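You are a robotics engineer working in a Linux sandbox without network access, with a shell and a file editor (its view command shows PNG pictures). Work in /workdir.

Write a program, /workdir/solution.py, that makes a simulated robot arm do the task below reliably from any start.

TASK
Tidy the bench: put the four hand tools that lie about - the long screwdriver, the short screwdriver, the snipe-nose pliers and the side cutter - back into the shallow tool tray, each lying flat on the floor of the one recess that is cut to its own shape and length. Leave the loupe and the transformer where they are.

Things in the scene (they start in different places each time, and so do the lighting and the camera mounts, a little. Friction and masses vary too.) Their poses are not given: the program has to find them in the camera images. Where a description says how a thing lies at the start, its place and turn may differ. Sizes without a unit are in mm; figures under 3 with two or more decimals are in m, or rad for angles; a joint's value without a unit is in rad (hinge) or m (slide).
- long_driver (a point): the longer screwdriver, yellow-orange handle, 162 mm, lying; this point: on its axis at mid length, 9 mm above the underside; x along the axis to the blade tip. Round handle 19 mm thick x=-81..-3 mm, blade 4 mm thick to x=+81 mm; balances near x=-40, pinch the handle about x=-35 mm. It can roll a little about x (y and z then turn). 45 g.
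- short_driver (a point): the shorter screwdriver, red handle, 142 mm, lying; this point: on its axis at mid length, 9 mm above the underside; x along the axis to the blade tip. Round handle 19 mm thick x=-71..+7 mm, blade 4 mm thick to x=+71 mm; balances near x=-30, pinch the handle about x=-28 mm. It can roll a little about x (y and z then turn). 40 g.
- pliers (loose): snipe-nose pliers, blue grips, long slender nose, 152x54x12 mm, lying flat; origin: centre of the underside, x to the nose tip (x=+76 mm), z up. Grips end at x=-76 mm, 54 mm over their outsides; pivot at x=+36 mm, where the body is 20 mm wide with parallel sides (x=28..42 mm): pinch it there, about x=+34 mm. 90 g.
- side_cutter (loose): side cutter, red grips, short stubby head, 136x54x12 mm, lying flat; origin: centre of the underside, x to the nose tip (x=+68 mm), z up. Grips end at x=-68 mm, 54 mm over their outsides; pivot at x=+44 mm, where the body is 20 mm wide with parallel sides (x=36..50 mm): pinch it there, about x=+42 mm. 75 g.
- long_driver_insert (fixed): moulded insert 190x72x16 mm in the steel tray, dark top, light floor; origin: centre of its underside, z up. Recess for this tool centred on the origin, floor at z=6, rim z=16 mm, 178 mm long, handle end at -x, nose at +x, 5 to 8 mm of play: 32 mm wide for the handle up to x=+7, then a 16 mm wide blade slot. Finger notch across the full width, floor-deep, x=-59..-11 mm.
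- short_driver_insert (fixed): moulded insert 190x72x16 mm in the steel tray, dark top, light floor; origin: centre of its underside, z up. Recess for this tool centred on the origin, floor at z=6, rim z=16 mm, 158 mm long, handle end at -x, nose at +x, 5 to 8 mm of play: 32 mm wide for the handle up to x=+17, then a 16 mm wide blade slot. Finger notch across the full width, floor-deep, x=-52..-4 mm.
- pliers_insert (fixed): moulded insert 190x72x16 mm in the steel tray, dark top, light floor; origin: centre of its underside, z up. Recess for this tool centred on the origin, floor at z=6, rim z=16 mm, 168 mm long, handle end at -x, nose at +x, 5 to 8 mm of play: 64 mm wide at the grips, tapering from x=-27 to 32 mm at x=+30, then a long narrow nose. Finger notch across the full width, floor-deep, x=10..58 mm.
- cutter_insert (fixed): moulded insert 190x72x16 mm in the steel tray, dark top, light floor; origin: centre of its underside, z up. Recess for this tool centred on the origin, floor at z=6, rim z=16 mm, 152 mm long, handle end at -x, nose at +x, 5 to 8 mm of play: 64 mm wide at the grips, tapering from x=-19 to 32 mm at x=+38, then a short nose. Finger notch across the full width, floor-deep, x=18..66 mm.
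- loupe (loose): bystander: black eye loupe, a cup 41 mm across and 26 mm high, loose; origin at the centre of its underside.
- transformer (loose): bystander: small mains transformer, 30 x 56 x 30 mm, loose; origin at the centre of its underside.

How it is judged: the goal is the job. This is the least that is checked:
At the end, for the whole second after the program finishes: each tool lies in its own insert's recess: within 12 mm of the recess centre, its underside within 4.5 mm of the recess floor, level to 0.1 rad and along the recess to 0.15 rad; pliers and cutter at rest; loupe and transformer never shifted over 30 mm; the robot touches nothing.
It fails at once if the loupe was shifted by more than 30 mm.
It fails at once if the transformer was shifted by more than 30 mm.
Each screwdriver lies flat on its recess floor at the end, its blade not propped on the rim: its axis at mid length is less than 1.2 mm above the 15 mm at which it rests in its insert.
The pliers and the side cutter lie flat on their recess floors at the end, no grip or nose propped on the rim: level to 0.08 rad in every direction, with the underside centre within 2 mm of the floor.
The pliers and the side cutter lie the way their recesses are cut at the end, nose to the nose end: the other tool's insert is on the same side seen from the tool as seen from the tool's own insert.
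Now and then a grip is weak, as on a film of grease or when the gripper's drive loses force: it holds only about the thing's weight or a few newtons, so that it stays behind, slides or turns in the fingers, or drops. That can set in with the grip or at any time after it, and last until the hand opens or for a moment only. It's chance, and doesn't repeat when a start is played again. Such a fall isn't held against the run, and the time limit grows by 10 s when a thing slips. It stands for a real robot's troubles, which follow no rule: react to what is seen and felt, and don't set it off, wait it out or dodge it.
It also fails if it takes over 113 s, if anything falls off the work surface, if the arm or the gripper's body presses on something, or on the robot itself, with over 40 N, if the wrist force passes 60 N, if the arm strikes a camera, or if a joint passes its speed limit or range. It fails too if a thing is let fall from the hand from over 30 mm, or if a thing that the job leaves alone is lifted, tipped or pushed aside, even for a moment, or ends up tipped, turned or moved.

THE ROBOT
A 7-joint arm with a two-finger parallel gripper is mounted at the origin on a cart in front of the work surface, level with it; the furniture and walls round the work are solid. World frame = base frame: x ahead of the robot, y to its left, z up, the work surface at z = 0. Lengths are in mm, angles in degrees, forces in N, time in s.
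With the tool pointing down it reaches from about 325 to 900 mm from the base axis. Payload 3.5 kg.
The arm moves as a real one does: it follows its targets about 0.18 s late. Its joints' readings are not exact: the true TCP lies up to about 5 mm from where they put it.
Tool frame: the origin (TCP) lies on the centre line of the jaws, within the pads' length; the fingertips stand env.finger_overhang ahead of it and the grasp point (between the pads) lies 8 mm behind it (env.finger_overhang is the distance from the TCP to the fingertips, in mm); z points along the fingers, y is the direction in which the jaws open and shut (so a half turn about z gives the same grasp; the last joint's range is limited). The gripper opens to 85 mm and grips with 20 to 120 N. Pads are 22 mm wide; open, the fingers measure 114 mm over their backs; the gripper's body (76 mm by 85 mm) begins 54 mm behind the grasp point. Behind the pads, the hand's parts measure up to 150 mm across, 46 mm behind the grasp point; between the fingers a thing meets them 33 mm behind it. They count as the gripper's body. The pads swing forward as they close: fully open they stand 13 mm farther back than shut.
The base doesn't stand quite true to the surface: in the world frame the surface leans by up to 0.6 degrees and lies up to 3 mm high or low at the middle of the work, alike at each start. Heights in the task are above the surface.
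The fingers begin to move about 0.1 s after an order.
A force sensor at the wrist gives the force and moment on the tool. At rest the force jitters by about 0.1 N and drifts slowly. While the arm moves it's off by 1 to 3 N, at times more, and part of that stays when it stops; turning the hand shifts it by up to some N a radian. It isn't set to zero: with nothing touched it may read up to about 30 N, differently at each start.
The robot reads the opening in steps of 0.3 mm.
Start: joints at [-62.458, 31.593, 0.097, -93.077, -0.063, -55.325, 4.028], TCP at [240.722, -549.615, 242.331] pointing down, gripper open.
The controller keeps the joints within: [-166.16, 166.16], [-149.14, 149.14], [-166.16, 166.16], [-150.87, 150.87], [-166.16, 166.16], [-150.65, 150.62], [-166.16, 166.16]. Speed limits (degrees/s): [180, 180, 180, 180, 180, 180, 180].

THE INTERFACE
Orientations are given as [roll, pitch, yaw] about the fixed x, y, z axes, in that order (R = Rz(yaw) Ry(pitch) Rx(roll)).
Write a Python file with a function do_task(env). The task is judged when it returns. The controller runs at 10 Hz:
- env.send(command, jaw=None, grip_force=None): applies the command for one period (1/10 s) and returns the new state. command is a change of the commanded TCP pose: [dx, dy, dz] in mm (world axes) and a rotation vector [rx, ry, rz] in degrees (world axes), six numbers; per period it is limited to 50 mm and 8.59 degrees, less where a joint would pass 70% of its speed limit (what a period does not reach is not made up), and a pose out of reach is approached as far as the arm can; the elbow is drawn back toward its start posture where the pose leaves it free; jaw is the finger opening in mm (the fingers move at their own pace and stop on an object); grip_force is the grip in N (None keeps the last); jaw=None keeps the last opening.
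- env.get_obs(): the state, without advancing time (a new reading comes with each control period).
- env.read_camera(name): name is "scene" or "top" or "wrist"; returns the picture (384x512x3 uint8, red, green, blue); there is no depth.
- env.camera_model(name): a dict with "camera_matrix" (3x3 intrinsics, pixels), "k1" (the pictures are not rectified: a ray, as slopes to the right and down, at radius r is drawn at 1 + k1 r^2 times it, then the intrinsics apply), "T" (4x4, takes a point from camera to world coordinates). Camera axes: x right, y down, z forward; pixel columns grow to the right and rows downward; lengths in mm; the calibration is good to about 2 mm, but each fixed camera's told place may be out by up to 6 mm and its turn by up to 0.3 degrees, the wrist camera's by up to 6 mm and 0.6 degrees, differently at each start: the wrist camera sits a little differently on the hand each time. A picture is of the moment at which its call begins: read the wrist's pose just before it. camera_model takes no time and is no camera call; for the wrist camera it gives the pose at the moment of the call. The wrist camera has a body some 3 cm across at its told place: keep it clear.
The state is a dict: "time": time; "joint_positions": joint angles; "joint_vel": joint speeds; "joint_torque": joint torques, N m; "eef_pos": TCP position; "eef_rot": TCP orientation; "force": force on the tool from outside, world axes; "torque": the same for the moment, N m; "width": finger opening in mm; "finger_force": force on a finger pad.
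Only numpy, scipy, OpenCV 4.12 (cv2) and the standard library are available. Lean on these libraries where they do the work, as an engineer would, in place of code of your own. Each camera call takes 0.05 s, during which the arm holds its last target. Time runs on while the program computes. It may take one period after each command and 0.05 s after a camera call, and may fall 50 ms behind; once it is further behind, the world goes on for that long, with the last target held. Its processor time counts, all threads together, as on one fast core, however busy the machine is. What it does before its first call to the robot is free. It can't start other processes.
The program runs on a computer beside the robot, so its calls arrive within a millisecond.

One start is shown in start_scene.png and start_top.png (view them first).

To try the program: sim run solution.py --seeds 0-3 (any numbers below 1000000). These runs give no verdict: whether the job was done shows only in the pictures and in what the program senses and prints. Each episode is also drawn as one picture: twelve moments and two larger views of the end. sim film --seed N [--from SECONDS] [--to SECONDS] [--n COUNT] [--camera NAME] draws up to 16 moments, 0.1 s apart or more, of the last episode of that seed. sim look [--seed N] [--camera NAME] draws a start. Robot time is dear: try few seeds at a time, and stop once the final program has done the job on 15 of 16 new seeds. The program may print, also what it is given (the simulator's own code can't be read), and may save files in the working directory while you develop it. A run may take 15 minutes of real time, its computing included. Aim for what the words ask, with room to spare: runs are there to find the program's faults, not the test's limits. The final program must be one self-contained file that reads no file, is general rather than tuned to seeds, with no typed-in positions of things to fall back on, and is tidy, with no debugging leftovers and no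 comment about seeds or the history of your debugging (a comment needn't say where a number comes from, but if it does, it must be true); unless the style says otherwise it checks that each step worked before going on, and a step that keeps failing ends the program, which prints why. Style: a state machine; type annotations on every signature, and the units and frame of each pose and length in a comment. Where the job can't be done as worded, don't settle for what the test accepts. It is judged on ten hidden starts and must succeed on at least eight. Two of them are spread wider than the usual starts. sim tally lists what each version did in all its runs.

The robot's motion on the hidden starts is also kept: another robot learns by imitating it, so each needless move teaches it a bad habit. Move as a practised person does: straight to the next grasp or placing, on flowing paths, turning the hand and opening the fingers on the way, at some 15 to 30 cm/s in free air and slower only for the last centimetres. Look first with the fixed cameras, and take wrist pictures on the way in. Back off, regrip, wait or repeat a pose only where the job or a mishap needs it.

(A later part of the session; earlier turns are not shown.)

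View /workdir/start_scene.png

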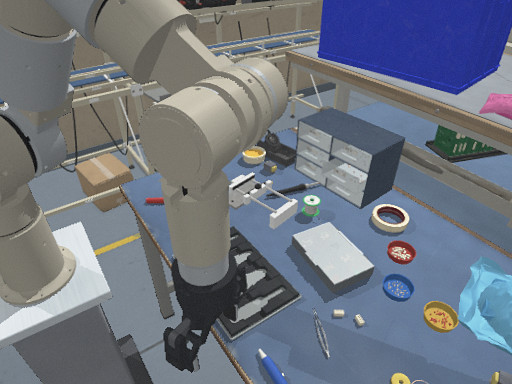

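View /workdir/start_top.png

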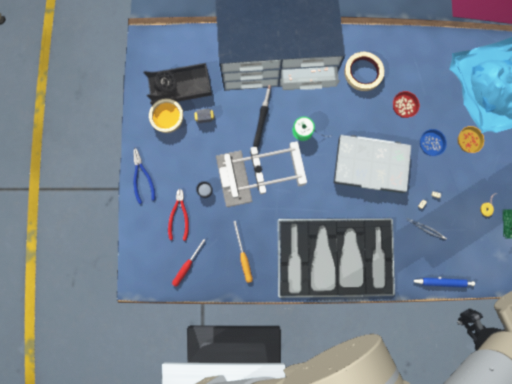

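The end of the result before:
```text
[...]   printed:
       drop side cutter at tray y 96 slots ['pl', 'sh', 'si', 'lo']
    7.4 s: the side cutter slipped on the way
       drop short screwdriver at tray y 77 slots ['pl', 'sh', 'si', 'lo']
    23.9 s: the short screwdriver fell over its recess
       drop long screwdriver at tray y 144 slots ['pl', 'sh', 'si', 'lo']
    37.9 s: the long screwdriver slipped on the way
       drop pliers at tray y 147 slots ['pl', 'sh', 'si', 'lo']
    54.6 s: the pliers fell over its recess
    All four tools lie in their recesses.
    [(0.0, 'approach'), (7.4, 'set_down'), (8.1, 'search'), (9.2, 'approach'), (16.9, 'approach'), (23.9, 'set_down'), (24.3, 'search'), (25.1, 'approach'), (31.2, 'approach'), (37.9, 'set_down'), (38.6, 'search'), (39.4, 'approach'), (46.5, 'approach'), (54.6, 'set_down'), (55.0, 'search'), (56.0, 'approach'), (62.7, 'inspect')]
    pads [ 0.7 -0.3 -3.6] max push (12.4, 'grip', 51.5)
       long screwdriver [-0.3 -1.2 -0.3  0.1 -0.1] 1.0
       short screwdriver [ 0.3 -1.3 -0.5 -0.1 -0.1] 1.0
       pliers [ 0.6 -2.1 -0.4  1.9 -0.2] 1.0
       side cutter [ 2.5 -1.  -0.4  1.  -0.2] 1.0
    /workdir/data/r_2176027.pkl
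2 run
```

```bash
cd /workdir; python3 dev/show.py data/r_2174979.pkl tfp 6.4 12.6 | grep -v " tray "
```

View /workdir/m.png

```text
6.43 carry side  watch_load [-0.5  0.  14.5  0.1  0. ] 0.93 0.16 z=52
6.43 carry side  watch_load [-0.3  0.  14.5  0.1 -1. ] 0.93 0.16 z=52
6.68 carry side  watch_load [-0.5  0.  14.5  0.1  0. ] 1.00 0.11 z=53
6.68 carry side  watch_load [-0.9  0.  14.5  0.1 -0.8] 1.00 0.11 z=53
8.63 search side  is_seated [ 502.4 -370.8   10.2   -3.5    0.2] 0.00 0.61 z=132
8.63 search side  find_from_wrist [488.4 -98.9   4.    5.1   4.7] 1.00 1.00 z=132
8.63 search side  find_from_wrist [488.8 -99.5   6.5   4.8   3.5] 0.99 1.00 z=132
8.88 approach side  find_from_wrist [489.3 -98.7   3.8   5.1   4.3] 1.00 1.00 z=134
8.88 approach side  find_from_wrist [489.5 -98.9   4.9   5.    4. ] 1.00 1.00 z=134
9.03 descend side  sight_tool [489.6 -98.4   3.6   5.2   5. ] 1.00 1.00 z=132
9.28 descend side  sight_tool [490.2 -97.3   2.6   5.4   5.9] 0.96 0.92 z=127
9.53 descend side  sight_tool [490.3 -97.    2.1   5.5   6.5] 0.99 0.89 z=118
9.78 descend side  sight_tool [490.  -97.1   2.4   5.4   6.4] 0.95 0.71 z=98
10.03 descend side  sight_tool [489.7 -97.3   2.4   5.3   6.2] 1.00 0.64 z=72
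10.28 descend side  sight_tool [489.3 -97.3   2.1   5.3   6.2] 1.00 0.55 z=50
10.53 descend side  sight_tool [488.8 -97.4   2.    5.3   6.3] 1.00 0.50 z=39
10.78 descend side  sight_tool [488.6 -97.4   1.9   5.3   6.4] 1.00 0.48 z=34
12.53 search side  is_seated [ 502.3 -371.    10.9   -3.4    0.1] 0.00 0.00 z=135
12.53 search side  find_from_wrist [488.1 -95.2   2.3   6.6   0.3] 0.87 1.00 z=135
12.53 search side  find_from_wrist [488.3 -94.7   6.3   6.8  -2. ] 0.86 1.00 z=135
6.43 carry [  1.3 -22.9   0.   -0.3] [485.4 -37.   52.5] F-1.4 w16.0 ff58
6.58 carry [  1.4 -25.2   0.   -0.3] [486.6 -64.3  52.9] F0.4 w16.0 ff58
6.68 carry [  1.5 -26.9   0.   -0.3] [487.9 -81.5  52.8] F-0.3 w16.0 ff58
6.83 carry [  1.5 -28.    0.   -0.3] [ 489.1 -114.7   52.8] F0.9 w30.0 ff0
6.93 set_down [  0.8 -14.3   0.3  -0.1] [ 490.7 -134.1   52.8] F1.6 w30.0 ff0
7.03 set_down [ 0.3 -5.7 -1.2 -0.1] [ 491.1 -154.    52.8] F0.6 w16.6 ff0
7.13 set_down [ 0.  0. -3.  0.] [ 491.6 -165.2   52.2] F0.5 w1.7 ff0
7.23 set_down [0. 0. 0. 0.] [ 492.2 -168.7   50.4] F-0.1 w0.0 ff0
7.33 set_down [0. 0. 0. 0.] [ 492.5 -168.4   48.8] F-0.0 w13.4 ff0
7.43 set_down [0. 0. 0. 0.] [ 492.7 -169.2   48.6] F0.1 w28.3 ff0
7.53 set_down [0. 0. 0. 0.] [ 492.8 -170.    48.8] F0.2 w34.0 ff0
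7.63 search [0.  0.  3.5 0. ] [ 493.  -170.1   48.9] F0.4 w34.0 ff0
7.73 search [0. 0. 9. 0.] [ 492.2 -170.    50. ] F-0.8 w34.0 ff0
7.83 search [ 0.   0.  12.4  0. ] [ 491.9 -170.1   55.7] F0.4 w34.0 ff0
7.93 search [-3.5  0.1 14.5 -0. ] [ 492.4 -170.4   66.1] F-0.7 w34.0 ff0
8.03 search [-9.3  0.3 15.  -0. ] [ 491.2 -170.5   79.3] F-0.4 w34.0 ff0
8.13 search [-13.1   0.4  12.7  -0. ] [ 486.1 -170.7   93.9] F-0.6 w34.0 ff0
8.23 search [-15.    0.4   7.7  -0. ] [ 476.  -170.4  107.7] F1.1 w34.0 ff0
8.33 search [-15.    0.4   4.2  -0. ] [ 463.4 -169.6  118.6] F0.5 w34.0 ff0
8.43 search [-13.1   0.4   3.7  -0. ] [ 447.6 -169.   125. ] F0.2 w34.0 ff0
8.53 search [-9.3  0.3  2.6 -0. ] [ 433.4 -168.7  129. ] F-0.3 w34.0 ff0
8.63 search [-3.5  0.1  1.  -0. ] [ 422.1 -168.5  132.1] F0.9 w34.0 ff0
8.78 approach [ 2.7  2.6 -0.8  0.2] [ 413.7 -168.3  134.5] F0.9 w34.0 ff0
8.88 approach [ 7.2  6.9 -2.1  0.6] [ 413.4 -167.4  134.4] F0.1 w34.0 ff0
9.03 descend [10.5 10.  -3.1  0.9] [ 419.3 -160.5  132.4] F0.2 w34.0 ff0
9.18 descend [12.7 12.  -3.7  1.1] [ 428.6 -151.5  129.6] F0.4 w34.0 ff0
9.28 descend [13.4 12.7 -3.9  1.2] [ 436.5 -144.   127.4] F-0.1 w34.0 ff0
9.43 descend [12.7 12.2 -6.7  1.1] [ 453.5 -128.1  122.2] F-0.7 w34.0 ff0
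9.53 descend [ 10.7  10.4 -11.    1. ] [ 462.4 -119.5  118.2] F-0.9 w34.0 ff0
9.68 descend [  7.5   7.4 -13.2   0.7] [ 477.2 -104.9  106.2] F-1.2 w34.0 ff0
9.78 descend [  2.9   2.9 -13.3   0.3] [483.2 -99.3  97.5] F0.5 w34.0 ff0
9.93 descend [  0.    0.1 -12.3   0. ] [488.4 -92.6  80.9] F0.4 w34.0 ff0
10.03 descend [ -0.1   0.  -11.3  -0. ] [490.2 -91.8  72. ] F0.8 w34.0 ff0
10.18 descend [-0.2 -0.1 -9.2 -0. ] [490.2 -91.1  57.4] F-0.1 w34.0 ff0
10.28 descend [-0.2 -0.1 -5.1 -0. ] [491.8 -91.   50.4] F0.2 w34.0 ff0
10.43 descend [-0.2 -0.1 -2.6 -0. ] [490.8 -91.1  41.7] F0.1 w34.0 ff0
10.53 descend [-0.2 -0.  -2.4 -0. ] [490.9 -91.2  39. ] F-0.2 w34.0 ff0
10.68 descend [-0.2  0.  -1.8 -0. ] [490.6 -91.3  35.7] F0.5 w34.0 ff0
10.78 descend [-0.2 -0.  -1.5  0. ] [490.5 -91.3  34. ] F-0.6 w34.0 ff0
10.93 descend [-0.2 -0.  -0.8  0. ] [490.  -91.2  31.8] F-0.2 w34.0 ff0
11.03 descend [-0.1 -0.  -0.8  0. ] [489.8 -91.3  30.9] F0.3 w34.0 ff0
11.13 descend [-0.1 -0.  -0.8  0. ] [489.6 -91.3  30.1] F1.6 w34.0 ff1
11.23 descend [-0.  -0.  -0.7  0. ] [489.6 -91.4  29.7] F7.2 w34.0 ff4
11.33 descend [0.  0.  4.7 0. ] [489.6 -91.4  29.5] F10.9 w34.0 ff6
11.43 descend [ 0.   0.  -2.2  0. ] [489.6 -91.4  30. ] F2.2 w34.0 ff1
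11.53 search [0.  0.  4.5 0. ] [489.2 -91.3  30.4] F-0.7 w34.0 ff0
11.63 search [ 0.   0.  11.6  0. ] [488.1 -91.2  32.3] F-0.4 w34.0 ff0
11.73 search [ 0.   0.  15.9  0. ] [488.2 -91.2  39.9] F-1.1 w34.0 ff0
11.83 search [-3.5 -0.6 18.3  0. ] [489.  -91.4  53.1] F0.2 w34.0 ff0
11.93 search [-9.3 -1.5 18.5  0. ] [488.7 -91.8  69.8] F-0.5 w34.0 ff0
12.03 search [-13.2  -2.2  15.3  -0. ] [483.5 -92.9  87.9] F1.7 w34.0 ff0
12.13 search [-15.1  -2.5   8.7   0. ] [473.4 -94.  104.9] F2.4 w34.0 ff0
12.23 search [-15.1  -2.5   4.2   0. ] [460.3 -96.3 117.9] F-0.1 w34.0 ff0
12.33 search [-13.2  -2.2   3.7  -0. ] [445.6 -98.6 125.8] F-0.4 w34.0 ff0
12.43 search [-9.3 -1.5  2.6 -0. ] [ 431.3 -100.9  130.9] F-0.6 w34.0 ff0
12.53 search [-3.5 -0.6  1.   0. ] [ 419.6 -102.8  134.6] F0.8 w34.0 ff0
```

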